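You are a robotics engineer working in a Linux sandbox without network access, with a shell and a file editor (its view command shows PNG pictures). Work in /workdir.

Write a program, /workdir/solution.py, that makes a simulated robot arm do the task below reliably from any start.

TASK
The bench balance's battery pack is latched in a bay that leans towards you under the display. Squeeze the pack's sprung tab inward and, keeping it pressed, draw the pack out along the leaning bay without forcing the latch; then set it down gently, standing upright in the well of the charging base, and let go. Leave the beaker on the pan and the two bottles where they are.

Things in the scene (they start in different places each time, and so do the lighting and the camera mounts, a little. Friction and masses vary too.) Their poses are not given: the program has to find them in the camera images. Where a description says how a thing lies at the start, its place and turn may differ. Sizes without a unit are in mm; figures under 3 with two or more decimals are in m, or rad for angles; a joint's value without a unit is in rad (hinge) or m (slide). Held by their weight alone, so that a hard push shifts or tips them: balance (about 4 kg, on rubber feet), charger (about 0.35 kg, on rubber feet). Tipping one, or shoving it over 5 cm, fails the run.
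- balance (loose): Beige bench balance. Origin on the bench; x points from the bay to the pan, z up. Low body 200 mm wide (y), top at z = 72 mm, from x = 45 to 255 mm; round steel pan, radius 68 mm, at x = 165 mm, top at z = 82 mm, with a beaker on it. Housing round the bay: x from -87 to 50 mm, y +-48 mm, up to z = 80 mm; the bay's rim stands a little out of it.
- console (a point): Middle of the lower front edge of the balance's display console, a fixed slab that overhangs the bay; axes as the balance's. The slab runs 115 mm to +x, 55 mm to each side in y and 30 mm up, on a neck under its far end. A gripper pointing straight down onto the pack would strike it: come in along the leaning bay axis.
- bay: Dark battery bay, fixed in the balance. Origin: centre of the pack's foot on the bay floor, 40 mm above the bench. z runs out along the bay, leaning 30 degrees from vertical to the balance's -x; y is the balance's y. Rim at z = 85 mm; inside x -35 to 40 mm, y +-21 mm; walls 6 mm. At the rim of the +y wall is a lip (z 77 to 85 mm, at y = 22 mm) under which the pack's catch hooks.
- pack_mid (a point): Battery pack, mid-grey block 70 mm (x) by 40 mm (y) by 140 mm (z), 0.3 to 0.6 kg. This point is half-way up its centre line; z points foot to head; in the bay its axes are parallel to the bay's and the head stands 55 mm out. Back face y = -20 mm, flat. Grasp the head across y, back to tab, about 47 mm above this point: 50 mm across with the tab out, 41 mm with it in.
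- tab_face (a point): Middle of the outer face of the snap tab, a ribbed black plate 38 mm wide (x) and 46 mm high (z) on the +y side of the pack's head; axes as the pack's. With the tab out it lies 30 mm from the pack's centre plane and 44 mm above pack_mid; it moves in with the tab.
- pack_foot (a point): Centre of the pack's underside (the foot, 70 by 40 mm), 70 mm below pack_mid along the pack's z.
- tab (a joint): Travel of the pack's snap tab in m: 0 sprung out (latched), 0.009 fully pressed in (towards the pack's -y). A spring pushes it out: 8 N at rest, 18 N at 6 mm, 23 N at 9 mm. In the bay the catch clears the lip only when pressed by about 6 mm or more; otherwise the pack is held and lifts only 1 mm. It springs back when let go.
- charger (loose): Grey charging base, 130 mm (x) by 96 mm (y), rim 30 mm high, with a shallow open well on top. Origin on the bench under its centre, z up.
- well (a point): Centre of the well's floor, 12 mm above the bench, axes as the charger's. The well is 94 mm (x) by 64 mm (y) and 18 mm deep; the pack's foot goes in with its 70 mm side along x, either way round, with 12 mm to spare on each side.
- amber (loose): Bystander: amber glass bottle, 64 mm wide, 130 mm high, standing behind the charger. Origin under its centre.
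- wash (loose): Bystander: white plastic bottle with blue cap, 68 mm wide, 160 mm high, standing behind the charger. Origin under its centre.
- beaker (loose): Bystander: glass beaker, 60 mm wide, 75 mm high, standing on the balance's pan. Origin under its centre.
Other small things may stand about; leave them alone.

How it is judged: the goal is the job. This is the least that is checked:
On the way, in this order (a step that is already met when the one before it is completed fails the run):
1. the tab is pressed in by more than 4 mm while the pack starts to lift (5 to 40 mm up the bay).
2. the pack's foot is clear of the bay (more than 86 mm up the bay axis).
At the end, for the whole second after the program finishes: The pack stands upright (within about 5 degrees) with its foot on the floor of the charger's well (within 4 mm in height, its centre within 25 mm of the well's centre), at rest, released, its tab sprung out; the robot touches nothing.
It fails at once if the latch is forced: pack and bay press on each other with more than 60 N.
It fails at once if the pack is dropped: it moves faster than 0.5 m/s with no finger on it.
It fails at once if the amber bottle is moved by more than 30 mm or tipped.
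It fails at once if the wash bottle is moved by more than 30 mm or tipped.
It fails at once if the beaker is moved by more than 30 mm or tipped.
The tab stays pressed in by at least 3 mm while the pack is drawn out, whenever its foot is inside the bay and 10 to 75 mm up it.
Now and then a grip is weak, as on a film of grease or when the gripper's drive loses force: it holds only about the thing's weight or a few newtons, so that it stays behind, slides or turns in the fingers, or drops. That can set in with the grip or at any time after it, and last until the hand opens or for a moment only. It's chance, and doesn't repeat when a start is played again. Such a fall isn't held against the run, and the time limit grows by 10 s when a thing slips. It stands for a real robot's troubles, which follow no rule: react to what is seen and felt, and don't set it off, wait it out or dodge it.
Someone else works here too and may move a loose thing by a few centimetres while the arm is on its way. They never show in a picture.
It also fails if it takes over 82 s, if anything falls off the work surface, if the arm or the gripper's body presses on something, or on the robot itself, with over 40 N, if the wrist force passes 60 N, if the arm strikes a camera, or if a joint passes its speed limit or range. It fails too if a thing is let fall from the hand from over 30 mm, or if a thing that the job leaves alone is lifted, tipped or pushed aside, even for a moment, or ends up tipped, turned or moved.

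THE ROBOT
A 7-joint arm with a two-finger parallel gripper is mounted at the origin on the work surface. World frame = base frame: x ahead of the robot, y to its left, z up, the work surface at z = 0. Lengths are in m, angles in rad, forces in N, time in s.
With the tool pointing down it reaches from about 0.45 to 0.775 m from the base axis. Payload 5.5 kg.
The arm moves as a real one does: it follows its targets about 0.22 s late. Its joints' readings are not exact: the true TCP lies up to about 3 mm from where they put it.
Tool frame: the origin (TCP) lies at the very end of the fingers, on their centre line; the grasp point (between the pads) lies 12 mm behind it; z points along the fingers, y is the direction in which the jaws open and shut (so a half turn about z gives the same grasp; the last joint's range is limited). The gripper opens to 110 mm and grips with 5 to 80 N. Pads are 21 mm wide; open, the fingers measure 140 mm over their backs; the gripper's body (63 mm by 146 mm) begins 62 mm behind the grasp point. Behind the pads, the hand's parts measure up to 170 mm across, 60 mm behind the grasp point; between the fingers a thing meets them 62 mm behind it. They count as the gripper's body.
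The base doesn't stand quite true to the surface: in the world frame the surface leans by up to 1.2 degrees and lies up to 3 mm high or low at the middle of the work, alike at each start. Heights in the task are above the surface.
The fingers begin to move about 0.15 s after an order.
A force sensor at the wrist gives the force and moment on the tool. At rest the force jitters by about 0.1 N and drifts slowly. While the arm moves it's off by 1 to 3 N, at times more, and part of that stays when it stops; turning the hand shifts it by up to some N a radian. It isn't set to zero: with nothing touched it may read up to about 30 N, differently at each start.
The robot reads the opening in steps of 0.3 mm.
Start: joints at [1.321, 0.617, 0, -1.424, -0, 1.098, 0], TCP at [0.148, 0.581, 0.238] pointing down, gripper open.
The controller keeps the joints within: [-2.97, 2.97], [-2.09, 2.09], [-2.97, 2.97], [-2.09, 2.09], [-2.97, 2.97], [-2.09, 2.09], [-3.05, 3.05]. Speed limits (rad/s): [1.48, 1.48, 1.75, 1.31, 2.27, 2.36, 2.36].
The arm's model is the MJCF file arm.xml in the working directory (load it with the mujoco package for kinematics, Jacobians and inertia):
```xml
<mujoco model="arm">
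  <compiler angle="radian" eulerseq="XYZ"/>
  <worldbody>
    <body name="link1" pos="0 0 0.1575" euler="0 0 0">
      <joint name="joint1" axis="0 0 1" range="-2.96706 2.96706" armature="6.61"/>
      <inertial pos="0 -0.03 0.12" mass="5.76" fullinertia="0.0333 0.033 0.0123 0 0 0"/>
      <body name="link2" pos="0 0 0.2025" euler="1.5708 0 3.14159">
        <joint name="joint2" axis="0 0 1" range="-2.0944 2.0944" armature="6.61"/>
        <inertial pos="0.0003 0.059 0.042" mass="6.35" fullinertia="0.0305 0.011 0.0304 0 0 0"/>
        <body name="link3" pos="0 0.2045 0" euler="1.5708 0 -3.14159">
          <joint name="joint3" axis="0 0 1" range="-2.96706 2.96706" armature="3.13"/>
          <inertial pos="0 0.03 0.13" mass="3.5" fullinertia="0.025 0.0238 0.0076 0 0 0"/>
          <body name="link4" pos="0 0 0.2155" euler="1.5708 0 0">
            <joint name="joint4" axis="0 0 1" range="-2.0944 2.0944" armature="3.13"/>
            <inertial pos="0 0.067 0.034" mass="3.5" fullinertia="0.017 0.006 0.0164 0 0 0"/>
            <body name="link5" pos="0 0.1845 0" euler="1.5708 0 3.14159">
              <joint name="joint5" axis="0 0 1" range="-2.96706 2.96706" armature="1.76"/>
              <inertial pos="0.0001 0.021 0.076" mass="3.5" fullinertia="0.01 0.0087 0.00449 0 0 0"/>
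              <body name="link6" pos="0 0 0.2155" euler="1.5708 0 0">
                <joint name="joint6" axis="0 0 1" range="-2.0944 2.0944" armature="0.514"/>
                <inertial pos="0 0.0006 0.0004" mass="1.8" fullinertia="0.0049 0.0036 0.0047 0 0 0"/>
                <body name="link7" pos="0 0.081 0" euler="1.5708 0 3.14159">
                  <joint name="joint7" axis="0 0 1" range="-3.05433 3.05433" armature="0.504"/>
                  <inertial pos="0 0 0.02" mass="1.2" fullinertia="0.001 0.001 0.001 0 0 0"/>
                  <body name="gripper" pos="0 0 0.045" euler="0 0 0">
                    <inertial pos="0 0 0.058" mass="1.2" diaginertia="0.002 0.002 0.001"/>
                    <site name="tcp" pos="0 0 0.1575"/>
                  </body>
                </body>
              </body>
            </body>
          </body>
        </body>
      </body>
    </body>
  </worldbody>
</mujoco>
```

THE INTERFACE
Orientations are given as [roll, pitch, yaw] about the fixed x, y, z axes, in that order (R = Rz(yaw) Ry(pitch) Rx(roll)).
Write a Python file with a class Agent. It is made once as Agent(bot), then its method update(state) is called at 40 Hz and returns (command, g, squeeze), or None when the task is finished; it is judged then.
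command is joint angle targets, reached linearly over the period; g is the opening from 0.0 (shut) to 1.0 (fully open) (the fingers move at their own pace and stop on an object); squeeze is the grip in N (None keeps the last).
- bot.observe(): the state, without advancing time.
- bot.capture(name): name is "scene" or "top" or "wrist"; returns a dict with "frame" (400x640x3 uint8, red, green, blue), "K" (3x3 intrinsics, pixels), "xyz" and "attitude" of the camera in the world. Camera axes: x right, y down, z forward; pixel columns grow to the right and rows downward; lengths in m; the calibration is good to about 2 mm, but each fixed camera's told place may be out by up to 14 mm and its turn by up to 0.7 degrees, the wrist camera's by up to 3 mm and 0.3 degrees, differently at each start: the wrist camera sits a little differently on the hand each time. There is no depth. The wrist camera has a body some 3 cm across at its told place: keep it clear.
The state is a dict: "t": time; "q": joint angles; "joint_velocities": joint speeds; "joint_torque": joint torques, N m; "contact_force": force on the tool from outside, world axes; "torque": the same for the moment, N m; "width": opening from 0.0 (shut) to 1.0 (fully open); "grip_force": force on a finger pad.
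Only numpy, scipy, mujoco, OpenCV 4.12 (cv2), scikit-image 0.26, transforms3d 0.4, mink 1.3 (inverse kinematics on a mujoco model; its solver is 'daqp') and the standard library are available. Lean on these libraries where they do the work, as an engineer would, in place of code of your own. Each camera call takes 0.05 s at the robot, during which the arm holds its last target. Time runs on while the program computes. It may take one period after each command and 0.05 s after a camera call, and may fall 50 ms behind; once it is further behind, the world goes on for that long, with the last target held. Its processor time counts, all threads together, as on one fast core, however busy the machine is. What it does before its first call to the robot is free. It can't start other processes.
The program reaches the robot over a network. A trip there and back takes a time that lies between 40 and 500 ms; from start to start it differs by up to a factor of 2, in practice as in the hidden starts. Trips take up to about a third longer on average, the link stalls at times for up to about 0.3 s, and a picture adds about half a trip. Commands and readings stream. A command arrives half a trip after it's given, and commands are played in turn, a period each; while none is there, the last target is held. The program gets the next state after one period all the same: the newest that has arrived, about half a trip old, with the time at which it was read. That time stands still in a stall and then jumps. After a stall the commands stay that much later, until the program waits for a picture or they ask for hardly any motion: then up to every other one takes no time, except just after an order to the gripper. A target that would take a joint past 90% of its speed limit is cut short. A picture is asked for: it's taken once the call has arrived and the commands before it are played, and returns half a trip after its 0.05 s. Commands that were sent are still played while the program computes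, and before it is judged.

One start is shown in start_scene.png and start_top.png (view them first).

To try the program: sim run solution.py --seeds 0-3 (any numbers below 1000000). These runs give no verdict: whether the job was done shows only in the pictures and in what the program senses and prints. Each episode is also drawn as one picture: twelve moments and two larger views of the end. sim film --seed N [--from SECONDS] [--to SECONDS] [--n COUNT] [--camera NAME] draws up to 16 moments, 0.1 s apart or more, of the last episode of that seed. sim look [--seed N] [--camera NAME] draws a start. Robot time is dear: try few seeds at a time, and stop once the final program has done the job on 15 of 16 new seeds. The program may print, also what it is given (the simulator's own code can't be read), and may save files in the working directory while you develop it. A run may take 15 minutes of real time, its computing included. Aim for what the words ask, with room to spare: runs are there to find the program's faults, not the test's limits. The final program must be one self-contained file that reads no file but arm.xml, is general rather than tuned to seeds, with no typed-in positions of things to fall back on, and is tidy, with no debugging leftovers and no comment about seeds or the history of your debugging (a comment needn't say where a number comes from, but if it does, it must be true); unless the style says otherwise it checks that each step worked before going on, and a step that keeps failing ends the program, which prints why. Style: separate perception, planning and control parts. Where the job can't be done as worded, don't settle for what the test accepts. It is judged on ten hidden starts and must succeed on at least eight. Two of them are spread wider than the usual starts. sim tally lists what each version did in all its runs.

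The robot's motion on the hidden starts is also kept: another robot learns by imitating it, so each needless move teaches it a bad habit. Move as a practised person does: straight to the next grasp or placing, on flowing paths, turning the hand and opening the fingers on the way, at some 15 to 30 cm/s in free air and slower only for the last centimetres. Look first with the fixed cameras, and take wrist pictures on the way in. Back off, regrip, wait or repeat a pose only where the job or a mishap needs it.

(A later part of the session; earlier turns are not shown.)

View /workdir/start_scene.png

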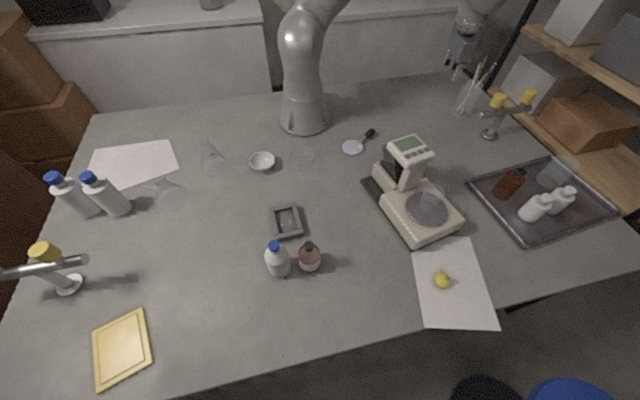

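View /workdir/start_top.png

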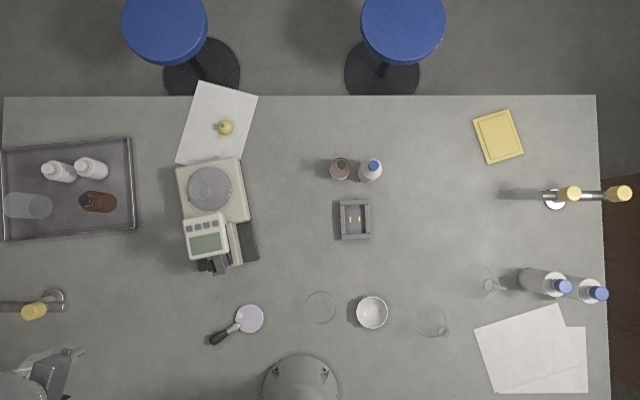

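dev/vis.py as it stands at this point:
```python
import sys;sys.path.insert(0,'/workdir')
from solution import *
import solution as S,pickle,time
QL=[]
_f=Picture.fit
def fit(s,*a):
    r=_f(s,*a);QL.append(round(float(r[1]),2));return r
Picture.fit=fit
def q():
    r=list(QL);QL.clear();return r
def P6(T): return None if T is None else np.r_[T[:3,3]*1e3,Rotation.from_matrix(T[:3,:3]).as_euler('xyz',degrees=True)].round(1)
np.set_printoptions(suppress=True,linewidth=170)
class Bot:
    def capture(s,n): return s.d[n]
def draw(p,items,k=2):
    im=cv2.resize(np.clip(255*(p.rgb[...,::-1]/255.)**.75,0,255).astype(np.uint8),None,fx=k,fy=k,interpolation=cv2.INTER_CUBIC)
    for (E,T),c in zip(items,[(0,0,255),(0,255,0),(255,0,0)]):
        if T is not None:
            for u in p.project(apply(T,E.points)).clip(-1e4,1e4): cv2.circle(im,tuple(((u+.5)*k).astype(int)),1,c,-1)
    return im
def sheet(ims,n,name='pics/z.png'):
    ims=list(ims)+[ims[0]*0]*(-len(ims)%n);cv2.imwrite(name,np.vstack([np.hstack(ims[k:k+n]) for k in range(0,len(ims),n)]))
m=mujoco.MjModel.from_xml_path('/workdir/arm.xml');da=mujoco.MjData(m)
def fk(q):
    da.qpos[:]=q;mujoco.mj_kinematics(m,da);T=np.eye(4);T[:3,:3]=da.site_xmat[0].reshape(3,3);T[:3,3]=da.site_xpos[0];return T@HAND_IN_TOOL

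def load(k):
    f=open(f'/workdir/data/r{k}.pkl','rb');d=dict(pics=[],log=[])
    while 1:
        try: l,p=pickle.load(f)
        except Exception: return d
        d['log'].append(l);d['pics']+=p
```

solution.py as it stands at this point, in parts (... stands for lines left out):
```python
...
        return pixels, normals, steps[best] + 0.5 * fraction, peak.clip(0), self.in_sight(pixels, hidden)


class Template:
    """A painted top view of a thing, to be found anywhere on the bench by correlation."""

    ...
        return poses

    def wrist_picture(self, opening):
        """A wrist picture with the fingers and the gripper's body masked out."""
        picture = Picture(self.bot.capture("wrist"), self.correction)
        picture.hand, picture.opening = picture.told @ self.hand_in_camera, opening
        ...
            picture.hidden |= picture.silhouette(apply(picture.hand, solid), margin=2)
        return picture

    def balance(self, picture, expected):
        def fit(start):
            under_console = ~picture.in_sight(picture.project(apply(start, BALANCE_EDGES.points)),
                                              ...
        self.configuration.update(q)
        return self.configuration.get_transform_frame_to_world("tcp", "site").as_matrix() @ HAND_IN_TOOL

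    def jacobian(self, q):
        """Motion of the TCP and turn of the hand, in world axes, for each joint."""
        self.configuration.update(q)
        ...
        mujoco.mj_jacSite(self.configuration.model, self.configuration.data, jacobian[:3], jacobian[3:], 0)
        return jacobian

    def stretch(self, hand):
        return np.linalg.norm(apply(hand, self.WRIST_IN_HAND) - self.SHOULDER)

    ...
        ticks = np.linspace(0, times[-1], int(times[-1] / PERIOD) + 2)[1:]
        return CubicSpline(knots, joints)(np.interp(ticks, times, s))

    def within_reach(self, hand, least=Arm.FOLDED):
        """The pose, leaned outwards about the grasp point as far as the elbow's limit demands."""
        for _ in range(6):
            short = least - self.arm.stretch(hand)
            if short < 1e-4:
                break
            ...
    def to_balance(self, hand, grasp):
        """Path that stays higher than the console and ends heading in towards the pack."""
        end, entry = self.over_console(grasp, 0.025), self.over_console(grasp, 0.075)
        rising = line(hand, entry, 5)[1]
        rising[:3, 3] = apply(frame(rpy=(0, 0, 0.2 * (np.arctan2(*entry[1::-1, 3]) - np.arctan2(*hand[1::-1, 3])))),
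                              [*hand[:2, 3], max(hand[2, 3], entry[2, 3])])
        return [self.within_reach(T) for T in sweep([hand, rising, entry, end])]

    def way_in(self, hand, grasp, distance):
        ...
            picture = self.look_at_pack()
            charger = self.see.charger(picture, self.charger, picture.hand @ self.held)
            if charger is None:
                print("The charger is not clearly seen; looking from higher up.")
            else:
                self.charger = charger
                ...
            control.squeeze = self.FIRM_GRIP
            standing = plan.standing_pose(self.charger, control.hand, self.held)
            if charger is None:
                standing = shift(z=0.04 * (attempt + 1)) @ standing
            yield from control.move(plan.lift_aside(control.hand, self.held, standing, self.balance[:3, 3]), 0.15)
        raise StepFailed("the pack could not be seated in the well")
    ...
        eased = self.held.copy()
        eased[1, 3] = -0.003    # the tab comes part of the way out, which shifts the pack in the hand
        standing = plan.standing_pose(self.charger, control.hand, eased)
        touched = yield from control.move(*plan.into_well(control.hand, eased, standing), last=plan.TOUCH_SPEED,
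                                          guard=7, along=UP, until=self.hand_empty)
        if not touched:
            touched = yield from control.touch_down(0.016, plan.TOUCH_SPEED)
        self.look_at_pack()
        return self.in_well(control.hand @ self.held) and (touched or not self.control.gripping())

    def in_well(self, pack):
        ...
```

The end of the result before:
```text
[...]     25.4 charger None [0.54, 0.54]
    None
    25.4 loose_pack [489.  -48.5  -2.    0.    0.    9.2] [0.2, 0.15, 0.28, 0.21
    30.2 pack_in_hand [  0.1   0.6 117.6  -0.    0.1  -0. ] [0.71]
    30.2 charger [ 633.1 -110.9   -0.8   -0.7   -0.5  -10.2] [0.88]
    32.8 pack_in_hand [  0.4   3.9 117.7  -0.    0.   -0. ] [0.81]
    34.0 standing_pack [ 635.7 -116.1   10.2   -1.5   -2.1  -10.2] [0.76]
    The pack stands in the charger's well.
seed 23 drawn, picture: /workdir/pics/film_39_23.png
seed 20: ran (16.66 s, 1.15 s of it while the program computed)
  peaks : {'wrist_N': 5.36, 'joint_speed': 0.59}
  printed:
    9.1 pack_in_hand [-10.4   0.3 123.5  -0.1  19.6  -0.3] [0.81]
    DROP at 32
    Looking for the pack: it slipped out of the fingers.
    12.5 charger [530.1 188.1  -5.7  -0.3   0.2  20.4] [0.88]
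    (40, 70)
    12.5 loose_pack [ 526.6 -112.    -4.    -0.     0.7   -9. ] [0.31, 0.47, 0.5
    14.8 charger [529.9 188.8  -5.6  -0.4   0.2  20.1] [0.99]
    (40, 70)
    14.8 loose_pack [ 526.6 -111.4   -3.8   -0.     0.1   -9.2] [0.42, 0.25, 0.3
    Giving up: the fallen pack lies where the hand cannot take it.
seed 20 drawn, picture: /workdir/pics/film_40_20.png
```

```bash
cd /workdir; cat > dev/t9.py <<'E'
from vis import *
arm=Arm();pl=Planner(arm);d=load('20g');calls=[(n,r) for c in d['pics'] for n,a,r in c.get('calls',[])]
B=[r for n,r in calls if n=='balance'][-1];C=[r for n,r in calls if n=='charger'][-1];R=RecoveryPlanner(pl,Obstacles(B,C));k=LoosePack(*d['pics'][-1]['loose']);print(P6(inv(B)@k.pose))
F=np.array([(0, side * (20 + 23), 0, 13) for side in (-1, 1)]) * MM
for lean,hold in R.HOLDS:
    for tu in(0,np.pi):
        h=k.pose@frame((hold*MM,0,.04),(0,lean*DEG,0))@frame(rpy=(0,0,tu));print(lean,hold,[round(R.obstacles.clearance([h],b_[None])*1e3) for b_ in np.r_[Obstacles.HAND,F]],round(arm.stretch(h),3))
print([P6(g) for g in R.lying_grasps(k)])
sheet([d['pics'][-1]['frame'][...,::-1]],1)
E
python dev/t9.py
```

View /workdir/pics/z.png

```text
[ 67.2 147.4   0.    0.4  -0.  -10.4]
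40 45 [-27, 9, 48, 2, -4, 18, -13, 68] 0.767
40 45 [48, 9, -27, 46, -4, 18, 68, -13] 0.767
25 45 [-24, 22, 58, 28, 11, 45, -13, 68] 0.702
25 45 [58, 22, -24, 53, 11, 45, 68, -13] 0.702
12 45 [-20, 29, 64, 32, 23, 50, -13, 68] 0.643
12 45 [64, 29, -20, 61, 23, 50, 68, -13] 0.643
12 30 [-18, 31, 67, 34, 26, 42, -13, 71] 0.628
12 30 [67, 31, -18, 69, 26, 42, 71, -13] 0.628
5 45 [-18, 31, 67, 34, 28, 38, -13, 68] 0.609
5 45 [67, 31, -18, 69, 28, 38, 68, -13] 0.609
5 30 [-16, 34, 69, 37, 30, 34, -13, 71] 0.595
5 30 [69, 34, -16, 78, 30, 34, 71, -13] 0.595
5 15 [-8, 35, 71, 39, 33, 31, -11, 74] 0.58
5 15 [71, 35, -8, 80, 33, 31, 74, -11] 0.58
[]
```

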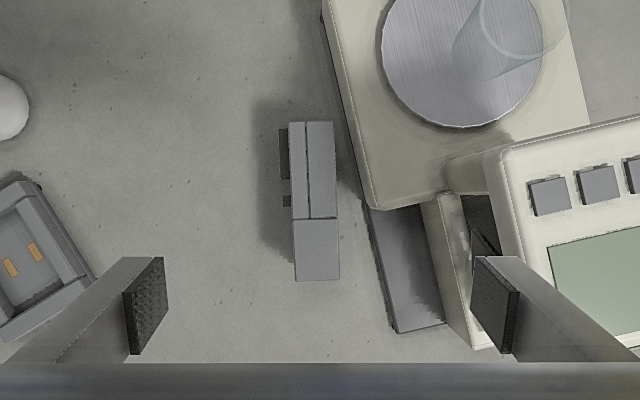

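```bash
cd /workdir; python - <<'E'
s=open('solution.py').read()
def rep(a,b):
    global s
    assert s.count(a)==1,a
    s=s.replace(a,b)
a=s.index("    def jacobian");b=s.index("    def stretch");s=s[:a]+s[b:]
a=s.index("        rising = line");b=s.index("        return [self.within_reach(T) for T in sweep([hand, rising");s=s[:a]+s[b:]
rep("sweep([hand, rising, entry, end])","sweep([hand, entry, entry, end], 24)")
rep('''        touched = yield from control.move(*plan.into_well(control.hand, eased, standing), last=plan.TOUCH_SPEED,
                                          guard=7, along=UP, until=self.hand_empty)
        if not touched:
            touched = yield from control.touch_down(0.016, plan.TOUCH_SPEED)
        self.look_at_pack()
        return self.in_well(control.hand @ self.held) and (touched or not self.control.gripping())''','''        yield from control.move(*plan.into_well(control.hand, eased, standing), last=plan.TOUCH_SPEED,
                                guard=7, along=UP, until=self.hand_empty)
        self.check_held()
        yield from control.touch_down(0.016, plan.TOUCH_SPEED)
        self.look_at_pack()
        return self.in_well(control.hand @ self.held)''')
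rep("shift(z=0.04 * (attempt + 1)) @ standing","shift(*control.hand[:3, 2] * 0.03 * (attempt + 2)) @ standing")
rep("looking from higher up","looking from further off")
rep('''class Template:''','''class WristPicture(Picture):
    """A wrist picture, with the hand's pose at the time and its own parts masked out."""

    def __init__(self, shot, correction, hand_in_camera, opening):
        super().__init__(shot, correction)
        self.hand, self.opening = self.told @ hand_in_camera, opening
        half = opening / MM / 2
        fingers = [box((-11, 11), (side * half, side * (half + 15)), (-12, 70)) for side in (-1, 1)]
        for solid in (*fingers, box((-32, 23), (-73, 73), (62, 70))):
            self.hidden |= self.silhouette(apply(self.hand, solid), margin=2)


class Template:''')
a=s.index('        """A wrist picture with the fingers');b=s.index("    def balance(")
s=s[:a]+'        return WristPicture(self.bot.capture("wrist"), self.correction, self.hand_in_camera, opening)\n\n'+s[b:]
rep("def within_reach(self, hand, least=Arm.FOLDED):","def within_reach(self, hand):");rep("short = least -","short = Arm.FOLDED -")
open('solution.py','w').write(s)
E
awk 'length>120{print FILENAME": "FNR}' solution.py; python dev/t4.py 150 | head -15; cat solution.py | sed -n '1,470p'
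```

```bash
cd /workdir; sed -n '470,790p' solution.py
```

```text
solution.py: 504
rb [0.457 0.487 0.633 0.754 0.764] 0.63
rc [0.455 0.491 0.653 0.748 0.757] 0.64
lean [-30.   -30.   -30.     0.06   6.  ] -23.65
flip [0. 0. 0. 1. 1.] 0.03
handIn [ 1.327  6.761 21.22  21.27  21.271] 16.74
pack [8.172 8.183 8.242 8.758 8.842] 8.32
pack30 [12.701 12.785 14.515 52.412 70.357] 20.48
hand [ 40.891  54.34   85.541  99.998 100.108] 83.71
bottle [15.048 35.973 70.006 70.015 70.015] 64.67
speed [0.383 0.428 0.598 0.622 0.636] 0.58
err [0.071 0.074 0.106 0.149 0.154] 0.11
T0 [1.675 1.725 2.425 4.528 4.725] 2.81
T4 [1.3   1.574 2.425 3.075 3.225] 2.38
zmin [0.26  0.26  0.263 0.264 0.265] 0.26
q7 [0.001 0.035 0.437 2.035 2.882] 0.51
"""Take the battery pack out of the balance's bay and stand it in the charger's well.

Perception fits edge models of the things to the pictures, Planner turns poses into timed
joint paths, Controller streams them and watches the sensors, and Agent runs the job.
"""
import copy
import itertools
from dataclasses import dataclass

import cv2
import mink
import mujoco
import numpy as np
from scipy.interpolate import BSpline, CubicSpline
from scipy.spatial.transform import Rotation

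cv2.setNumThreads(1)

MM = 1e-3
DEG = np.pi / 180
PERIOD = 0.025
UP = np.array([0.0, 0.0, 1.0])


class StepFailed(Exception):
    """A step of the job did not work and cannot be put right."""


class PackLost(Exception):
    """The pack is no longer in the hand, and where it went is not known."""


# ======================================================================================
# Geometry
# ======================================================================================

def frame(xyz=(0, 0, 0), rpy=(0, 0, 0)):
    T = np.eye(4)
    T[:3, :3] = Rotation.from_euler("xyz", rpy).as_matrix()
    T[:3, 3] = xyz
    return T


def shift(x=0.0, y=0.0, z=0.0):
    T = np.eye(4)
    T[:3, 3] = x, y, z
    return T


def twists(vectors):
    """Transforms for rows of (translation, rotation vector)."""
    vectors = np.asarray(vectors, float)
    T = np.tile(np.eye(4), vectors.shape[:-1] + (1, 1))
    T[..., :3, :3] = Rotation.from_rotvec(vectors[..., 3:]).as_matrix()
    T[..., :3, 3] = vectors[..., :3]
    return T


def gap(A, B):
    """Translation and rotation vector from frame A to frame B, in A's axes."""
    D = inv(A) @ B
    return np.r_[D[:3, 3], Rotation.from_matrix(D[:3, :3]).as_rotvec()]


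def apply(T, points):
    return np.asarray(points) @ T[:3, :3].T + T[:3, 3]


def heading(T):
    return np.arctan2(T[1, 0], T[0, 0])


def tilt(T):
    return np.arccos(np.clip(T[2, 2], -1, 1))


def on_bench(pose, reference):
    """The pose set level on the plane on which `reference` stands."""
    relative = inv(reference) @ pose
    return reference @ frame((*relative[:2, 3], 0), (0, 0, heading(relative)))


def box(x, y, z):
    """Corners of a box whose extents are given in mm."""
    return np.array(list(itertools.product(x, y, z))) * MM


inv = np.linalg.inv

BAY_LEAN = 30 * DEG
BAY = frame((0, 0, 0.040), (0, -BAY_LEAN, 0))   # in the balance's frame
BAY_DEPTH = 0.085
CONSOLE_TOP = 0.228                             # measured in wrist pictures
WELL_FLOOR, WELL_RIM = 0.012, 0.030
PACK_HALF_THICKNESS = 0.020
PRESSED_WIDTH, SPRUNG_WIDTH = 0.041, 0.050      # across the pack's head with the tab in and out
JAW_STROKE = 0.110
PAD_SETBACK = 0.012                             # from the TCP to the grasp point

# The frame of a pack has its origin at pack_foot. The hand's frame has its origin at the grasp
# point, z back towards the wrist and x towards the wrist camera, so it is upright when the
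# fingers point down.
HAND_IN_TOOL = frame((0, 0, -PAD_SETBACK), (0, np.pi, 0))
PACK_SOLID = box((-35, 35), (-20, 20), (0, 140))
CONSOLE_SOLID = box((-41, 74), (-55, 55), (197, 228))
BALANCE_SOLIDS = [CONSOLE_SOLID,
                  box((-86, 255), (-100, 100), (0, 9)),     # base plate
                  box((-87, 74), (-48, 48), (0, 100)),      # housing
                  box((-20, 74), (-35, 35), (0, 197)),      # the bay's rim and the console's neck
                  box((45, 255), (-100, 100), (0, 72)),     # body
                  box((97, 233), (-68, 68), (0, 160))]      # pan, and the beaker wherever it is on it
CHARGER_SOLID = box((-65, 65), (-48, 48), (0, 30))
BOTTLES_SOLID = box((100, 200), (-90, 90), (0, 162))        # room left for them behind the charger


# ======================================================================================
# Perception
# ======================================================================================

GREY, GOLD = 0, 1


class Edges:
    """Points along a thing's edges, from groups of (spacing, segments).

    A segment is (start, end, polarity, channel) in mm. Polarity is +1 if the channel is higher
    to the left of the segment, -1 if it is higher to the right, and 0 if that varies.
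    """

    def __init__(self, *groups):
        rows = []
        for spacing, segments in groups:
            for start, end, polarity, channel in segments:
                span = np.subtract(end, start)
                length = np.linalg.norm(span)
                count = max(2, round(length / spacing))
                rows += [[*(start + span * (k + 1) / (count + 1)) * MM, *span / length, polarity, channel]
                         for k in range(count)]
        rows = np.array(rows)
        self.points, self.tangents = rows[:, :3], rows[:, 3:6]
        self.polarity, self.channel = rows[:, 6], rows[:, 7].astype(int)

    def only(self, keep):
        part = copy.copy(self)
        vars(part).update({name: values[keep] for name, values in vars(self).items()})
        return part


def chain(corners, polarity=0, channel=GREY):
    return [(a, b, polarity, channel) for a, b in zip(corners, corners[1:])]


def outline(x, y, z, polarity=0, channel=GREY):
    """Level rectangle; polarity is +1 if the channel is higher inside."""
    corners = [(x[i], y[j], z) for i, j in ((0, 0), (1, 0), (1, 1), (0, 1), (0, 0))]
    return chain(corners, polarity, channel)


def pad_edges(opening):
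    """Outline of the two black pads in the hand's frame."""
    segments = []
    for side in (1, -1):
        inner, outer = side * opening / MM / 2, side * (opening / MM / 2 + 3)
        segments += chain([(10.5, outer, -12), (10.5, inner, -12), (-10.5, inner, -12),
                           (-10.5, inner, 14), (-10.5, outer, 14)], side)
    return Edges((1.5, segments))


# Display, dark base plate and the housing's sides. Sizes that the task doesn't give were
# measured in wrist pictures.
BALANCE_EDGES = Edges(
    (5, outline((-30, 20), (-42.4, 42.4), 227.5, -1)),
    (7, chain([(-10, 100, 8), (-85.5, 100, 8), (-85.5, 62, 8)], -1)
     + chain([(-85.5, -62, 8), (-85.5, -100, 8), (-10, -100, 8)], -1)
     + chain([(-35, 48, 78), (-80, 48, 78)], 1) + chain([(-80, -48, 78), (-35, -48, 78)], 1)))
# Gold contacts, and the inside and outside of the rim.
CHARGER_EDGES = Edges(
    (4, outline((-10, 10), (11, 19), 13, 1, GOLD) + outline((-10, 10), (-19, -11), 13, 1, GOLD)),
    (10, outline((-47.5, 47.5), (-32.5, 32.5), 29, -1) + outline((-64.3, 64.3), (-47.2, 47.2), 28.5)))
# Top of the pack's head, with the dark notch in which the tab moves.
HEAD_SEGMENTS = (
    chain([(23, 19.7, 140), (34.7, 19.7, 140), (34.7, -19.7, 140), (-34.7, -19.7, 140),
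           (-34.7, 19.7, 140), (-23, 19.7, 140)])
    + chain([(23, 19, 140), (23, 5.5, 140), (-23, 5.5, 140), (-23, 19, 140)], 1))
HEAD_EDGES = Edges((2.5, HEAD_SEGMENTS))
# The head, and the narrow face that is turned to the wrist camera when the pack is held.
HELD_EDGES = Edges(
    (2.5, HEAD_SEGMENTS),
    (7, chain([(34.7, 19.7, 135), (34.7, 19.7, 0)]) + chain([(34.7, -19.7, 135), (34.7, -19.7, 0)])),
    (3, chain([(34.7, 19.7, 0), (34.7, -19.7, 0)])))

# The head of a pack that stands free, with its black tab sprung out.
STANDING_EDGES = Edges(
    (4, HEAD_SEGMENTS + chain([(18.5, 21, 138), (18.5, 30, 138), (-18.5, 30, 138), (-18.5, 21, 138)], -1)))
# Upper face of a pack that lies on a broad or a narrow side, by (width, height) in mm. The frame
# is in the middle of its underside, with x towards the head.
LYING_EDGES = {(width, height): Edges((7, outline((-70, 70), (-width / 2, width / 2), height)))
               for width, height in ((70, 40), (40, 70))}

# Things seen from above, as patches (x range, y range in mm, colour) painted in turn.
CONSOLE_PATCHES = [((-39, 72), (-53, 53), (190, 190, 180)), ((-30, 20), (-42, 42), (125, 138, 115))] + [
    ((36, 52), (y - 8, y + 8), (115, 115, 115)) for y in (-36, -12, 12, 36)]
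CHARGER_PATCHES = [((-62, 62), (-46, 46), (135, 135, 137)), ((-47, 47), (-32, 32), (95, 95, 97)),
                   ((-41, 41), (-26, 26), (120, 120, 122))] + [
    ((-10, 10), (y - 4, y + 4), (200, 170, 120)) for y in (-15, 15)]


def grid(x=(0,), y=(0,), z=(0,), pitch=(0,), yaw=(0,)):
    """Transforms for all combinations of the given offsets (mm and degrees)."""
    rows = np.stack(np.meshgrid(x, y, z, (0,), pitch, yaw), axis=-1).reshape(-1, 6)
    return twists(rows * np.repeat([MM, DEG], 3))


def span(limit, step):
    return np.arange(-limit, limit + step / 2, step)


def spread(xyz, rpy):
    """Standard deviations of a pose, from mm and degrees."""
    return np.r_[np.multiply(xyz, MM), np.multiply(rpy, DEG)]


class Picture:
    """A calibrated picture, and the search and fit of edge models in it."""

    CLEAR_EDGE = 0.12   # step in log brightness that counts as a full edge

    def __init__(self, shot, correction=np.eye(4)):
        self.rgb, self.K = shot["frame"], np.asarray(shot["K"])
        self.told = frame(shot["xyz"], shot["attitude"])
        self.camera = self.told @ correction
        self.hidden = np.zeros(self.rgb.shape[:2], np.uint8)
        red, green, blue = cv2.split(cv2.log(self.rgb.astype(np.float32) + 25))
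        self.channels = [(red + green + blue) / 3, red - blue]

    def project(self, points):
        rays = apply(inv(self.camera), points) @ self.K.T
        return rays[..., :2] / rays[..., 2:]

    def silhouette(self, corners, margin=3):
        """Mask of a convex solid."""
        mask = np.zeros_like(self.hidden)
        hull = cv2.convexHull(np.clip(self.project(corners), -4000, 4000).round().astype(np.int32))
        cv2.fillConvexPoly(mask, hull, 1)
        cv2.polylines(mask, [hull], True, 1, 2 * margin)
        return mask

    @staticmethod
    def in_sight(pixels, hidden):
        return cv2.remap(hidden, pixels.astype(np.float32)[None], None, cv2.INTER_NEAREST, borderValue=1)[0] == 0

    def plan_view(self, image, plane, half_size, step):
        """The image resampled on a square about the origin of a plane, x along the rows."""
        size = int(2 * half_size / step) + 1
        to_plane = np.array([[step, 0, -half_size], [0, step, -half_size], [0, 0, 0], [0, 0, 1]])
        homography = self.K @ (inv(self.camera) @ plane @ to_plane)[:3]
        return cv2.warpPerspective(image, homography, (size, size), borderMode=cv2.BORDER_REPLICATE,
                                   flags=cv2.INTER_LINEAR | cv2.WARP_INVERSE_MAP)

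    def search(self, edges, pose, offsets, blur, hidden):
        """Of the poses `pose @ offsets`, the one whose edges best agree with the picture."""
        return self.match(edges, pose, offsets, blur, hidden)[0]

    def match(self, edges, pose, offsets, blur, hidden):
        """As `search`, but returns the pose's score as well."""
        _, normals = self._pixels_and_normals(edges, pose)
        projections = (self.K @ (inv(self.camera) @ pose @ offsets)[:, :3]).astype(np.float32)
        scores = np.zeros(len(offsets))
        for channel in np.unique(edges.channel):
            rows = edges.channel == channel
            points = np.c_[edges.points[rows], np.ones(rows.sum())].astype(np.float32)
            u, v, w = (projections[:, k] @ points.T for k in range(3))
            smooth = cv2.GaussianBlur(self.channels[channel], (0, 0), blur)
            slope = 0
            for axis in (0, 1):
                gradient = cv2.Sobel(smooth, -1, 1 - axis, axis, scale=0.3 * blur / self.CLEAR_EDGE)
                gradient[hidden > 0] = 0
                slope = slope + normals[rows, axis].astype(np.float32) * cv2.remap(
                    gradient, u / w, v / w, cv2.INTER_NEAREST)
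            polarity = edges.polarity[rows].astype(np.float32)
            slope = np.where(polarity == 0, np.abs(slope), polarity * slope)
            scores += (slope / (1 + np.abs(slope))).sum(axis=1)
        return pose @ offsets[np.argmax(scores)], scores.max()

    def fit(self, edges, start, sigma, reaches, hidden):
        """Robust fit of a pose, held towards `start` with standard deviations `sigma`.

        Returns the pose and the share of the points in sight that lie on an edge. Edges along and
        across the thing count alike, since a pose that has slid along some still fits those.
        """
        pose, nudges = start, twists(1e-5 * np.eye(6))
        for reach in reaches:
            pixels, normals, offsets, contrast, seen = self._measure(edges, pose, reach, hidden)
            jacobian = np.stack([((self.project(apply(pose @ T, edges.points)) - pixels) * normals).sum(1)
                                 for T in nudges], axis=1) / 1e-5
            from_start, step = gap(start, pose), np.zeros(6)
            for scale in (reach, reach / 2, reach / 3, reach / 3):
                weights = seen * np.minimum(contrast / self.CLEAR_EDGE, 1) / (
                    1 + ((offsets - jacobian @ step) / scale) ** 2) ** 2 / max(1.5, reach / 2) ** 2
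                step = np.linalg.solve(jacobian.T * weights @ jacobian + np.diag(sigma ** -2),
                                       jacobian.T @ (weights * offsets) - from_start / sigma ** 2)
            pose = pose @ twists(step)
        on_edge = seen & (contrast > self.CLEAR_EDGE / 2) & (np.abs(offsets - jacobian @ step) < 1.5)
        across = np.abs(edges.tangents[:, 1]) > 0.5
        return pose, np.mean([on_edge[part].sum() / max(seen[part].sum(), 0.3 * part.sum())
                              for part in (across, ~across)])

    def _pixels_and_normals(self, edges, pose):
        pixels = self.project(apply(pose, edges.points))
        along = self.project(apply(pose, edges.points + MM * edges.tangents)) - pixels
        return pixels, along[:, ::-1] * [1, -1] / np.linalg.norm(along, axis=1, keepdims=True)

    def _measure(self, edges, pose, reach, hidden):
        """Look across each edge point, up to `reach` pixels away, for the edge in the picture."""
        pixels, normals = self._pixels_and_normals(edges, pose)
        steps = np.arange(-reach - 1, reach + 1.25, 0.5)
        lines = pixels[:, None] + steps[:, None] * normals[:, None]
        along = normals[:, None, ::-1] * [1, -1]
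        profiles = np.zeros(lines.shape[:2])
        for channel in np.unique(edges.channel):
            rows = edges.channel == channel
            profiles[rows] = np.mean(
                [cv2.remap(self.channels[channel], (lines + k * along)[rows].astype(np.float32), None,
                           cv2.INTER_LINEAR, borderMode=cv2.BORDER_REPLICATE) for k in (-1.5, 0, 1.5)], axis=0)
        profiles = np.exp(profiles - profiles.mean(axis=1, keepdims=True))
        slope, steps = profiles[:, 4:] - profiles[:, :-4], steps[2:-2]
        polarity = edges.polarity[:, None]
        slope = np.where(polarity == 0, np.abs(slope), polarity * slope)
        best = np.argmax(slope * (1 - 0.5 * (steps / reach) ** 2), axis=1).clip(1, len(steps) - 2)
        before, peak, after = (slope[np.arange(len(best)), best + k] for k in (-1, 0, 1))
        fraction = (0.5 * (after - before) / np.maximum(2 * peak - before - after, 1e-4)).clip(-1, 1)
        return pixels, normals, steps[best] + 0.5 * fraction, peak.clip(0), self.in_sight(pixels, hidden)


class WristPicture(Picture):
    """A wrist picture, with the hand's pose at the time and its own parts masked out."""

    def __init__(self, shot, correction, hand_in_camera, opening):
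        super().__init__(shot, correction)
        self.hand, self.opening = self.told @ hand_in_camera, opening
        half = opening / MM / 2
        fingers = [box((-11, 11), (side * half, side * (half + 15)), (-12, 70)) for side in (-1, 1)]
        for solid in (*fingers, box((-32, 23), (-73, 73), (62, 70))):
            self.hidden |= self.silhouette(apply(self.hand, solid), margin=2)


class Template:
    """A painted top view of a thing, to be found anywhere on the bench by correlation."""

    STEP = 0.005
    COLOUR_AXES = np.array([[1, 1, 1], [9, 0, -9], [-4.5, 9, -4.5]], np.float32) / 3

    def __init__(self, patches, height):
        self.height = height
        (x0, x1), (y0, y1), _ = patches[0]
        canvas = np.zeros((y1 - y0, x1 - x0, 3), np.float32)
        for x, y, colour in patches:
            canvas[y[0] - y0:y[1] - y0, x[0] - x0:x[1] - x0] = colour
        small = cv2.resize(canvas, None, fx=MM / self.STEP, fy=MM / self.STEP, interpolation=cv2.INTER_AREA)
        self.image = cv2.transform(cv2.GaussianBlur(small, (0, 0), 0.5), self.COLOUR_AXES)
        self.corner = np.array([x0, y0]) * MM + self.STEP / 2

    def candidates(self, picture, centre, half_size):
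        """Poses on the bench that match, best first, one for each turn tried."""
        image = cv2.transform(cv2.GaussianBlur(picture.rgb.astype(np.float32), (0, 0), 0.6), self.COLOUR_AXES)
        found = []
        for yaw in np.arange(-90, 90, 12) * DEG:
            plane = frame((*centre, self.height), (0, 0, yaw))
            view = picture.plan_view(image, plane, half_size, self.STEP)
            _, score, _, at = cv2.minMaxLoc(cv2.matchTemplate(view, self.image, cv2.TM_CCOEFF_NORMED))
            found.append((score, plane @ shift(*np.array(at) * self.STEP - half_size - self.corner, -self.height)))
        return [pose for _, pose in sorted(found, key=lambda item: -item[0])]


@dataclass
class LoosePack:
    pose: np.ndarray
    section: tuple | None   # (width, height) in mm if it lies, None if it stands


class Perception:
    """Finds the things in the pictures. A look returns None if it doesn't find its thing."""

    WORK_CENTRE, WORK_HALF_SIZE = (0.58, 0.0), 0.62   # covers the arm's reach in front of the base
    CONSOLE = Template(CONSOLE_PATCHES, CONSOLE_TOP)
    CHARGER = Template(CHARGER_PATCHES, (WELL_FLOOR + WELL_RIM) / 2)
    NEARBY = grid(x=span(12, 1), y=span(12, 1), yaw=span(2, 2))
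    MOVED = grid(x=span(64, 4), y=span(64, 4), yaw=span(18, 6))
    RAISED = grid(z=np.arange(-2, 106, 2))
    SLIPPED = grid(x=span(14, 2), z=np.arange(-32, 21, 2), pitch=span(39, 3))

    def __init__(self, bot):
        self.bot = bot
        self.correction = np.eye(4)     # true wrist camera in the told one
        self.hand_in_camera = None      # in the told wrist camera

    def calibrate_wrist(self, hand, opening):
        """Find how the wrist camera really sits from where it sees the pads; the arm is at rest."""
        picture = Picture(self.bot.capture("wrist"))
        self.hand_in_camera = inv(picture.told) @ hand
        seen, quality = picture.fit(pad_edges(opening), hand, spread((3, 3, 3), (0.2, 0.2, 0.2)),
                                    (14, 8, 4, 2.5), picture.hidden)
        if quality > 0.6:
            self.correction = self.hand_in_camera @ inv(seen) @ picture.told

    def survey(self):
        """Rough poses of the balance and the charger from the top camera."""
        picture = Picture(self.bot.capture("top"))
        poses = []
        for template, edges in ((self.CONSOLE, BALANCE_EDGES), (self.CHARGER, CHARGER_EDGES)):
            fits = [picture.fit(edges, pose, spread((10, 10, 0.1), (0.01, 0.01, 10)), (4, 3, 2), picture.hidden)
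                    for pose in template.candidates(picture, self.WORK_CENTRE, self.WORK_HALF_SIZE)[:5]]
            pose, quality = max(fits, key=lambda fit: fit[1])
            poses.append(pose if quality > 0.5 else None)
        return poses

    def wrist_picture(self, opening):
        return WristPicture(self.bot.capture("wrist"), self.correction, self.hand_in_camera, opening)

    def balance(self, picture, expected):
        def fit(start):
            under_console = ~picture.in_sight(picture.project(apply(start, BALANCE_EDGES.points)),
                                              picture.silhouette(apply(start, CONSOLE_SOLID)))
            edges = BALANCE_EDGES.only(~under_console | (BALANCE_EDGES.points[:, 2] > CONSOLE_SOLID[:, 2].min()))
            return picture.fit(edges, start, spread((20, 20, 6), (0.5, 0.5, 10)), (8, 5, 4, 2.5), picture.hidden)

        return self._track(picture, BALANCE_EDGES, expected, fit, picture.hidden, 0.7)

    def charger(self, picture, expected, pack=None):
        """The charger; `pack` is the pose of the pack if that hides part of it."""
        hidden = picture.hidden
        if pack is not None:
            hidden = hidden | picture.silhouette(apply(pack, PACK_SOLID), margin=4)

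        def fit(start):
            return picture.fit(CHARGER_EDGES, start, spread((20, 20, 2), (0.3, 0.3, 10)), (8, 5, 3), hidden)

        return self._track(picture, CHARGER_EDGES, expected, fit, hidden, 0.55)

    def pack_in_bay(self, picture, balance):
        hidden = picture.hidden | picture.silhouette(apply(balance, CONSOLE_SOLID), margin=1)
        seated = balance @ BAY
        start = picture.search(HEAD_EDGES, seated, self.RAISED, 1.5, hidden)
        pose, quality = picture.fit(HEAD_EDGES, start, spread((2, 1, 2), (0.2, 0.5, 0.3)), (5, 3, 2.5), hidden)
        return pose if quality > 0.65 else None

    def pack_in_hand(self, picture, expected, balance=None):
        """The pack's pose in the hand's frame; it may have slid or turned between the pads.

        `balance` is given when its console may hide the pack's foot.
        """
        hidden = picture.hidden
        if balance is not None:
            hidden = hidden | picture.silhouette(apply(balance, CONSOLE_SOLID), margin=6)
        expected = expected.copy()
        expected[1, 3] = PACK_HALF_THICKNESS - max(picture.opening, PRESSED_WIDTH) / 2

        def shows_face(held):
            return (inv(picture.hand @ held) @ picture.camera)[..., 0, 3] > 0.047

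        def fit(start, sigma):
            edges = HELD_EDGES if shows_face(inv(picture.hand) @ start) else HEAD_EDGES
            return picture.fit(edges, start, sigma, (4, 3, 2.5), hidden)

        pose, quality = fit(picture.hand @ expected, spread((2, 0.5, 0.4), (0.3, 1, 0.3)))
        if quality < 0.7:
            options = self.SLIPPED @ expected
            facing = shows_face(options)
            slipped, better = max(
                (fit(picture.search(edges, picture.hand @ expected, inv(expected) @ part, 2, hidden),
```

```text
                (fit(picture.search(edges, picture.hand @ expected, inv(expected) @ part, 2, hidden),
                     spread((3, 0.5, 2), (0.3, 2, 0.3)))
                 for edges, part in ((HELD_EDGES, options[facing]), (HEAD_EDGES, options[~facing])) if len(part)),
                key=lambda item: item[1])
            if better > quality + 0.15:
                pose, quality = slipped, better
        return inv(picture.hand) @ pose if quality > 0.45 else None

    def standing_pack(self, picture, expected):
        pose, quality = picture.fit(HELD_EDGES, expected, spread((4, 4, 1), (1, 2, 2)), (12, 7, 4, 2.5),
                                    picture.hidden)
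        return pose if quality > 0.5 else None

    def loose_pack(self, picture, centre, radius, least_quality, balance, charger):
        """The pack, standing or lying within about `radius` mm of the point `centre`."""
        off_balance = picture.hidden.copy()
        for solid in BALANCE_SOLIDS:
            off_balance |= picture.silhouette(apply(balance, solid))
        off_both = off_balance | picture.silhouette(apply(charger, CHARGER_SOLID), margin=1)
        centre = on_bench(shift(*centre), balance)[:3, 3]
        around = grid(x=span(radius, 6), y=span(radius, 6))

        def fits(edges, turns, slides, sigma, hidden):
            matches = [picture.match(edges, frame(centre + 0.005 * UP, (0, 0, yaw * DEG)), around, 3, hidden)
                       for yaw in range(0, turns, 10)]
            for (pose, _), slide in itertools.product(sorted(matches, key=lambda match: -match[1])[:4], slides):
                near = grid(x=slide[0] + span(14, 2), y=slide[1] + span(8, 2), yaw=span(6, 2))
                start = picture.search(edges, pose, near, 1.5, hidden)
                fitted, quality = picture.fit(edges, start, sigma, (7, 5, 3, 2.5), hidden)
                in_sight = picture.in_sight(picture.project(apply(fitted, edges.points)), hidden).mean()
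                yield fitted, quality * (0.5 + 0.5 * in_sight)

        # The head's small outline more easily fits something by chance, so it counts for less.
        found = [(quality - 0.05, LoosePack(pose, None))
                 for pose, quality in fits(STANDING_EDGES, 360, [(0, 0)], spread((5, 5, 6), (0.01, 0.01, 5)), off_balance)]
        # A lying pack may rest on something with one end. Its seam can pass for an end and its
        # shadow for a side, so the places next to a match are tried as well.
        slides = [(0, 0), (-40, 0), (40, 0), (0, -40), (0, 40)]
        found += [(quality, LoosePack(pose, section)) for section, edges in LYING_EDGES.items()
                  for pose, quality in fits(edges, 180, slides, spread((5, 5, 10), (0.01, 8, 5)), off_both)]
        quality, pack = max(found, key=lambda item: item[0])
        if quality < least_quality:
            return None
        pack.pose[2, 3] = max(pack.pose[2, 3], centre[2])
        if pack.section:
            ends = [pack.pose, pack.pose @ frame(rpy=(0, 0, np.pi))]
            pack.pose = max(ends, key=lambda pose: self._detail(picture, pose @ shift(0.045, 0, pack.section[1] * MM)))
        return pack

    @staticmethod
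    def _detail(picture, patch):
        """How much fine pattern a patch shows: the head has ribs and grooves, the foot is plain."""
        view = picture.plan_view(picture.channels[GREY], patch, 0.015, MM)
        return np.std(cv2.GaussianBlur(view, (0, 0), 0.8) - cv2.GaussianBlur(view, (0, 0), 3))

    def _track(self, picture, edges, expected, fit, hidden, least_quality):
        """Fit the best match close to where the thing is expected, or further off if it was moved."""
        def fit_near(pose):
            return fit(picture.search(edges, pose, self.NEARBY, 1.5, hidden))

        pose, quality = fit_near(expected)
        if quality < 0.85:
            moved, better = fit_near(picture.search(edges, expected, self.MOVED, 3, hidden))
            if better > quality + 0.05:
                pose, quality = moved, better
        return pose if quality > least_quality else None


# ======================================================================================
# Planning
# ======================================================================================

class Arm:
    """Kinematics of the arm, in terms of the hand's frame."""

    SPEED_LIMITS = np.array([1.48, 1.48, 1.75, 1.31, 2.27, 2.36, 2.36])
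    JOINT_LIMITS = np.array([2.95, 2.08, 2.95, 2.086, 2.95, 2.08, 3.03])
    SHOULDER = np.array([0, 0, 0.36])
    WRIST_IN_HAND = np.array([0, 0, 0.2835 - PAD_SETBACK])
    FOLDED, STRETCHED = 0.415, 0.812     # shoulder to wrist, with the elbow bent or nearly straight

    def __init__(self):
        model = mujoco.MjModel.from_xml_path("arm.xml")
        model.jnt_range[:] = np.c_[-self.JOINT_LIMITS, self.JOINT_LIMITS]
        self.configuration = mink.Configuration(model)
        self.limits = [mink.ConfigurationLimit(model)]
        self.reach_task = mink.FrameTask("tcp", "site", position_cost=1.0, orientation_cost=0.3)
        self.posture_task = mink.PostureTask(model, cost=0.002)

    def hand(self, q):
        self.configuration.update(q)
        return self.configuration.get_transform_frame_to_world("tcp", "site").as_matrix() @ HAND_IN_TOOL

    def stretch(self, hand):
        return np.linalg.norm(apply(hand, self.WRIST_IN_HAND) - self.SHOULDER)

    def follow(self, q, hands):
        """Joint angles along a path of hand poses, moving little and easing the elbow upright."""
        path = [q]
        self.configuration.update(q)
        for before, hand in zip(hands, hands[1:]):
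            posture = path[-1].copy()
            posture[2] *= np.exp(-np.linalg.norm(hand[:3, 3] - before[:3, 3]) / 0.5)
            self.posture_task.set_target(posture)
            self.reach_task.set_target(mink.SE3.from_matrix(hand @ inv(HAND_IN_TOOL)))
            for _ in range(8):
                self.configuration.integrate_inplace(mink.solve_ik(
                    self.configuration, [self.reach_task, self.posture_task], 1.0, "daqp", limits=self.limits), 1.0)
                error = np.abs(self.reach_task.compute_error(self.configuration)).max()
                if error < 1e-4:
                    break
            path.append(self.configuration.q.copy())
        if error > 0.005:
            raise StepFailed(f"the arm cannot reach {hands[-1][:3, 3].round(3)}")
        return np.array(path)


def line(start, end, count=6):
    """Poses on the straight line between two, the first and last included."""
    return list(start @ twists(np.linspace(0, 1, count)[:, None] * gap(start, end)))


def sweep(controls, count=20):
    """Poses on a smooth curve guided by control poses, which bends round the robot's base."""
    x, y, z = np.array([T[:3, 3] for T in controls]).T
    roll, pitch, yaw = Rotation.from_matrix([T[:3, :3] for T in controls]).as_euler("xyz").T
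    bearing = np.arctan2(y, x)
    twist = (yaw - bearing + np.pi) % (2 * np.pi) - np.pi   # about what the last joint has to give
    if np.abs(np.unwrap(twist)).max() < np.pi + 0.3:
        twist = np.unwrap(twist)
    degree = min(3, len(controls) - 1)
    knots = np.r_[[0] * degree, np.linspace(0, 1, len(controls) - degree + 1), [1] * degree]
    curve = BSpline(knots, np.c_[np.hypot(x, y), bearing, z, roll, pitch, bearing + twist], degree)
    return [frame((r * np.cos(a), r * np.sin(a), h), rpy) for r, a, h, *rpy in curve(np.linspace(0, 1, count))]


class Obstacles:
    """The things on the bench as boxes, against the hand and the pack as balls."""

    # Rows of x, y, z and radius: the gripper's body, the camera, the flange and the wrist.
    HAND = np.array([(0, -50, 92, 38), (0, 0, 92, 38), (0, 50, 92, 38), (68, 0, 124, 22), (0, 0, 170, 55),
                     (0, 0, 271, 90)]) * MM
    PACK = np.array([(x, 0, z, 28) for x in (-15, 15) for z in (20, 70, 120)]) * MM

    def __init__(self, balance, charger):
        self.boxes = [(inv(balance), solid) for solid in BALANCE_SOLIDS] + [
            (inv(charger), solid) for solid in (CHARGER_SOLID, BOTTLES_SOLID)]

    def clearance(self, poses, balls):
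        """The least distance from any box of balls fixed in a frame that takes these poses."""
        centres = np.array([apply(T, balls[:, :3]) for T in poses])
        distances = []
        for to_box, corners in self.boxes:
            local = apply(to_box, centres)
            distances.append(np.linalg.norm(local - local.clip(corners[0], corners[-1]), axis=-1) - balls[:, 3])
        return np.min(distances)

    def allow(self, hands, held=None, margin=0.01):
        return self.clearance(hands, self.HAND) > margin and (
            held is None or self.clearance([T @ held for T in hands], self.PACK) > margin)


@dataclass
class Grasp:
    hand: np.ndarray    # the hand's pose with the tab pressed in
    way_in: np.ndarray  # unit vector from there back along the approach


class Planner:
    """Chooses the hand's poses and paths, and times them."""

    CRUISE = 0.28           # m/s
    TOUCH_SPEED = 0.005
    ACCELERATION = 0.6      # m/s^2
    JOINT_SPEED_SHARE = 0.6
    PRESSED_CENTRE = 0.0005     # of the pack's head in y, with the tab in
    TAB_SHIFT = 0.0045          # how much further to +y that is with the tab out
    DRAWN_OUT = BAY_DEPTH + 0.015
    # Lean of the hand in degrees, and the grasp point's x and z on the pack in mm. The first is
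    # along the bay; the others keep the wrist further from the base, and the gripper's body
    # clear of the console by holding the tab nearer its upper front corner.
    GRASPS = [(30, 0, 117), (25, 0, 117), (20, -2, 118), (15, -6, 120), (10, -10, 123), (6, -13, 126),
              (3, -15, 127), (0, -17, 129), (-3, -19, 131), (-6, -22, 133)]

    def __init__(self, arm):
        self.arm = arm

    def timed(self, q, hands, speeds, first=0.0, last=0.0):
        """Joint targets, one for each period, that take the hand from `q` along a path.

        `speeds` is the speed limit, or one for each pose; `first` and `last` are the end speeds.
        """
        joints = self.arm.follow(q, hands)
        lengths = np.maximum.reduce([
            np.linalg.norm(np.diff([T[:3, 3] for T in hands], axis=0), axis=1),
            (np.abs(np.diff(joints, axis=0)) / Arm.SPEED_LIMITS).max(axis=1) * self.CRUISE / self.JOINT_SPEED_SHARE,
            np.full(len(hands) - 1, 1e-5)])
        knots = np.r_[0, np.cumsum(lengths)]
        s = np.linspace(0, knots[-1], 150)
        limit = np.interp(s, knots, np.broadcast_to(speeds, knots.shape))
        limit[0], limit[-1] = first, last
        speed = np.sqrt((limit ** 2 + 2 * self.ACCELERATION * np.abs(s[:, None] - s)).min(axis=1))
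        times = np.r_[0, np.cumsum(2 * np.diff(s) / (speed[1:] + speed[:-1]))]
        ticks = np.linspace(0, times[-1], int(times[-1] / PERIOD) + 2)[1:]
        return CubicSpline(knots, joints)(np.interp(ticks, times, s))

    def within_reach(self, hand):
        """The pose, leaned outwards about the grasp point as far as the elbow's limit demands."""
        for _ in range(6):
            short = Arm.FOLDED - self.arm.stretch(hand)
            if short < 1e-4:
                break
            outwards = np.sign(hand[:2, 0] @ hand[:2, 3])
            hand = hand @ frame(rpy=(0, outwards * short / Arm.WRIST_IN_HAND[2], 0))
        return hand

    def grasp(self, balance, pack):
        """The grasp most nearly along the bay from which the elbow can draw the pack out."""
        pack_in_bay = inv(balance @ BAY) @ pack
        for lean, x, z in self.GRASPS:
            hand = pack @ frame((x * MM, self.PRESSED_CENTRE, z * MM), (0, BAY_LEAN - lean * DEG, 0))
            drawn = shift(*pack[:3, 2] * (self.DRAWN_OUT - pack_in_bay[2, 3])) @ hand
            if self.arm.stretch(drawn) > Arm.FOLDED + 0.002 or (
                    lean <= 10 and self.arm.stretch(hand) > Arm.FOLDED + 0.002):
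                break
        slope = max(lean, 6) * DEG
        return Grasp(hand, balance[:3, :3] @ [-np.sin(slope), 0, np.cos(slope)])

    def top_grasp(self, pack):
        return Grasp(pack @ shift(0, self.PRESSED_CENTRE, self.GRASPS[0][2] * MM), UP)

    def before(self, grasp, distance):
        """The pose with open fingers round the tab, or `distance` short of it."""
        return self.within_reach(shift(*grasp.way_in * distance) @ grasp.hand @ shift(y=self.TAB_SHIFT))

    def over_console(self, grasp, clearance):
        """The pose on the way in at which the fingertips are `clearance` higher than the console."""
        return self.before(grasp, (CONSOLE_TOP + PAD_SETBACK + clearance - grasp.hand[2, 3]) / grasp.way_in[2])

    def to_balance(self, hand, grasp):
        """Path that stays higher than the console and ends heading in towards the pack."""
        end, entry = self.over_console(grasp, 0.025), self.over_console(grasp, 0.075)
        return [self.within_reach(T) for T in sweep([hand, entry, entry, end], 24)]

    def way_in(self, hand, grasp, distance):
        """Path that joins the line of approach and ends `distance` short of the grasp."""
        end = self.before(grasp, distance)
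        halfway = self.before(grasp, distance + 0.55 * (hand[:3, 3] - end[:3, 3]) @ grasp.way_in)
        return [self.within_reach(T) for T in sweep([hand, halfway, end], 8)]

    def draw(self, hand, axis, distance):
        """Path straight along the bay. Near the base the hand has to lean less as it goes."""
        return [self.within_reach(shift(*axis * s) @ hand) for s in np.linspace(0, distance, 11)]

    def standing_pose(self, charger, hand, held):
        """The pack's pose in the well: the way round it is carried, unless the arm can't reach that."""
        def shortfall(pack):
            stretch = self.arm.stretch(pack @ inv(held))
            return max(0, stretch - Arm.STRETCHED, Arm.FOLDED - stretch)

        options = [charger @ frame((x, 0, WELL_FLOOR), (0, 0, yaw)) for yaw in (0, np.pi) for x in (0, -0.006)]
        return min(options, key=lambda pack: (shortfall(pack), pack[:2, 1] @ hand[:2, 1] < 0))

    def beside_well(self, held, standing, towards):
        """Pose with the pack upright, above the well and off to the side on which the point
        `towards` lies, so that the wrist camera sees into the well."""
        side = np.sign(apply(inv(standing), towards)[1])
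        back = np.interp(held[0, 2], (-0.35, 0), (0, 0.02))
        return standing @ shift(-back, side * 0.06, 0.055) @ inv(held)

    def to_charger(self, hand, held, balance, standing):
        """Path sideways from under the console, round the balance and in front of the bottles."""
        end = self.beside_well(held, standing, balance[:3, 3])
        (x0, _, z0), (x1, y1, z1) = apply(inv(balance), [hand[:3, 3], end[:3, 3]])
        side, front = np.sign(y1), min(x0, x1) - 0.015
        vias = [(front, side * 0.07, z0 + 0.015), (front, side * min(0.2, abs(y1)), z0 + 0.015),
                (x1 - 0.05, side * max(abs(y1) - 0.07, min(0.22, abs(y1))), z1 + 0.03)]
        upright = frame(rpy=(0, 0, heading(balance))) @ inv(held)
        controls = [hand, line(hand, upright, 4)[1], upright.copy(), end.copy(), end]
        for control, via in zip(controls[1:], vias):
            control[:3, 3] = apply(balance, via)
        return [self.within_reach(T) for T in sweep(controls, 24)]

    def lift_aside(self, hand, held, standing, towards):
        """Path up out of the well and back to where the camera sees into it."""
        return [self.within_reach(T) for T in
                sweep([hand, shift(z=0.05) @ hand, self.beside_well(held, standing, towards)], 8)]

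    def into_well(self, hand, held, standing):
        """Path over the well's rim and straight down to just above the floor, with its speeds."""
        above = [standing @ shift(z=height) @ inv(held) for height in (0.05, 0.026, 0.016, 0.007, 0.003)]
        return sweep([hand, *above[:2]], 7) + above[2:], [0.17] * 5 + [0.13, 0.09, 0.055, 0.022, self.TOUCH_SPEED]


class RecoveryPlanner:
    """Plans the moves that pick up a pack which has fallen."""

    # Lean of the hand towards the head of a lying pack in degrees, and how far from its middle it
    # is held in mm. The more of both, the higher the wrist is when the pack has been stood up.
    HOLDS = [(40, 45), (25, 45), (12, 45), (12, 30), (5, 45), (5, 30), (5, 15)]

    def __init__(self, planner, obstacles):
        self.planner, self.arm, self.obstacles = planner, planner.arm, obstacles

    def reachable(self, hands, margin=-0.001):
        return all(Arm.FOLDED + margin < self.arm.stretch(T) < Arm.STRETCHED - margin for T in hands)

    def pushed_out(self, hand):
        """The pose, moved away from the shoulder as far as the elbow's limit demands."""
        outwards = apply(hand, Arm.WRIST_IN_HAND) - Arm.SHOULDER
        return shift(*outwards * max(0, Arm.FOLDED / np.linalg.norm(outwards) - 1)) @ hand

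    def viewpoint(self, point, height):
        """Pose from which the wrist camera looks straight down on about that point."""
        bearing = np.arctan2(point[1], point[0])
        radius = np.clip(np.hypot(*point[:2]) - 0.03, 0.42, 0.72)
        return self.planner.within_reach(
            frame((radius * np.cos(bearing), radius * np.sin(bearing), height), (0, -15 * DEG, bearing)))

    def route(self, q, end, held=None):
        """The lowest arch from the arm's pose to `end` that is clear of things, or None."""
```

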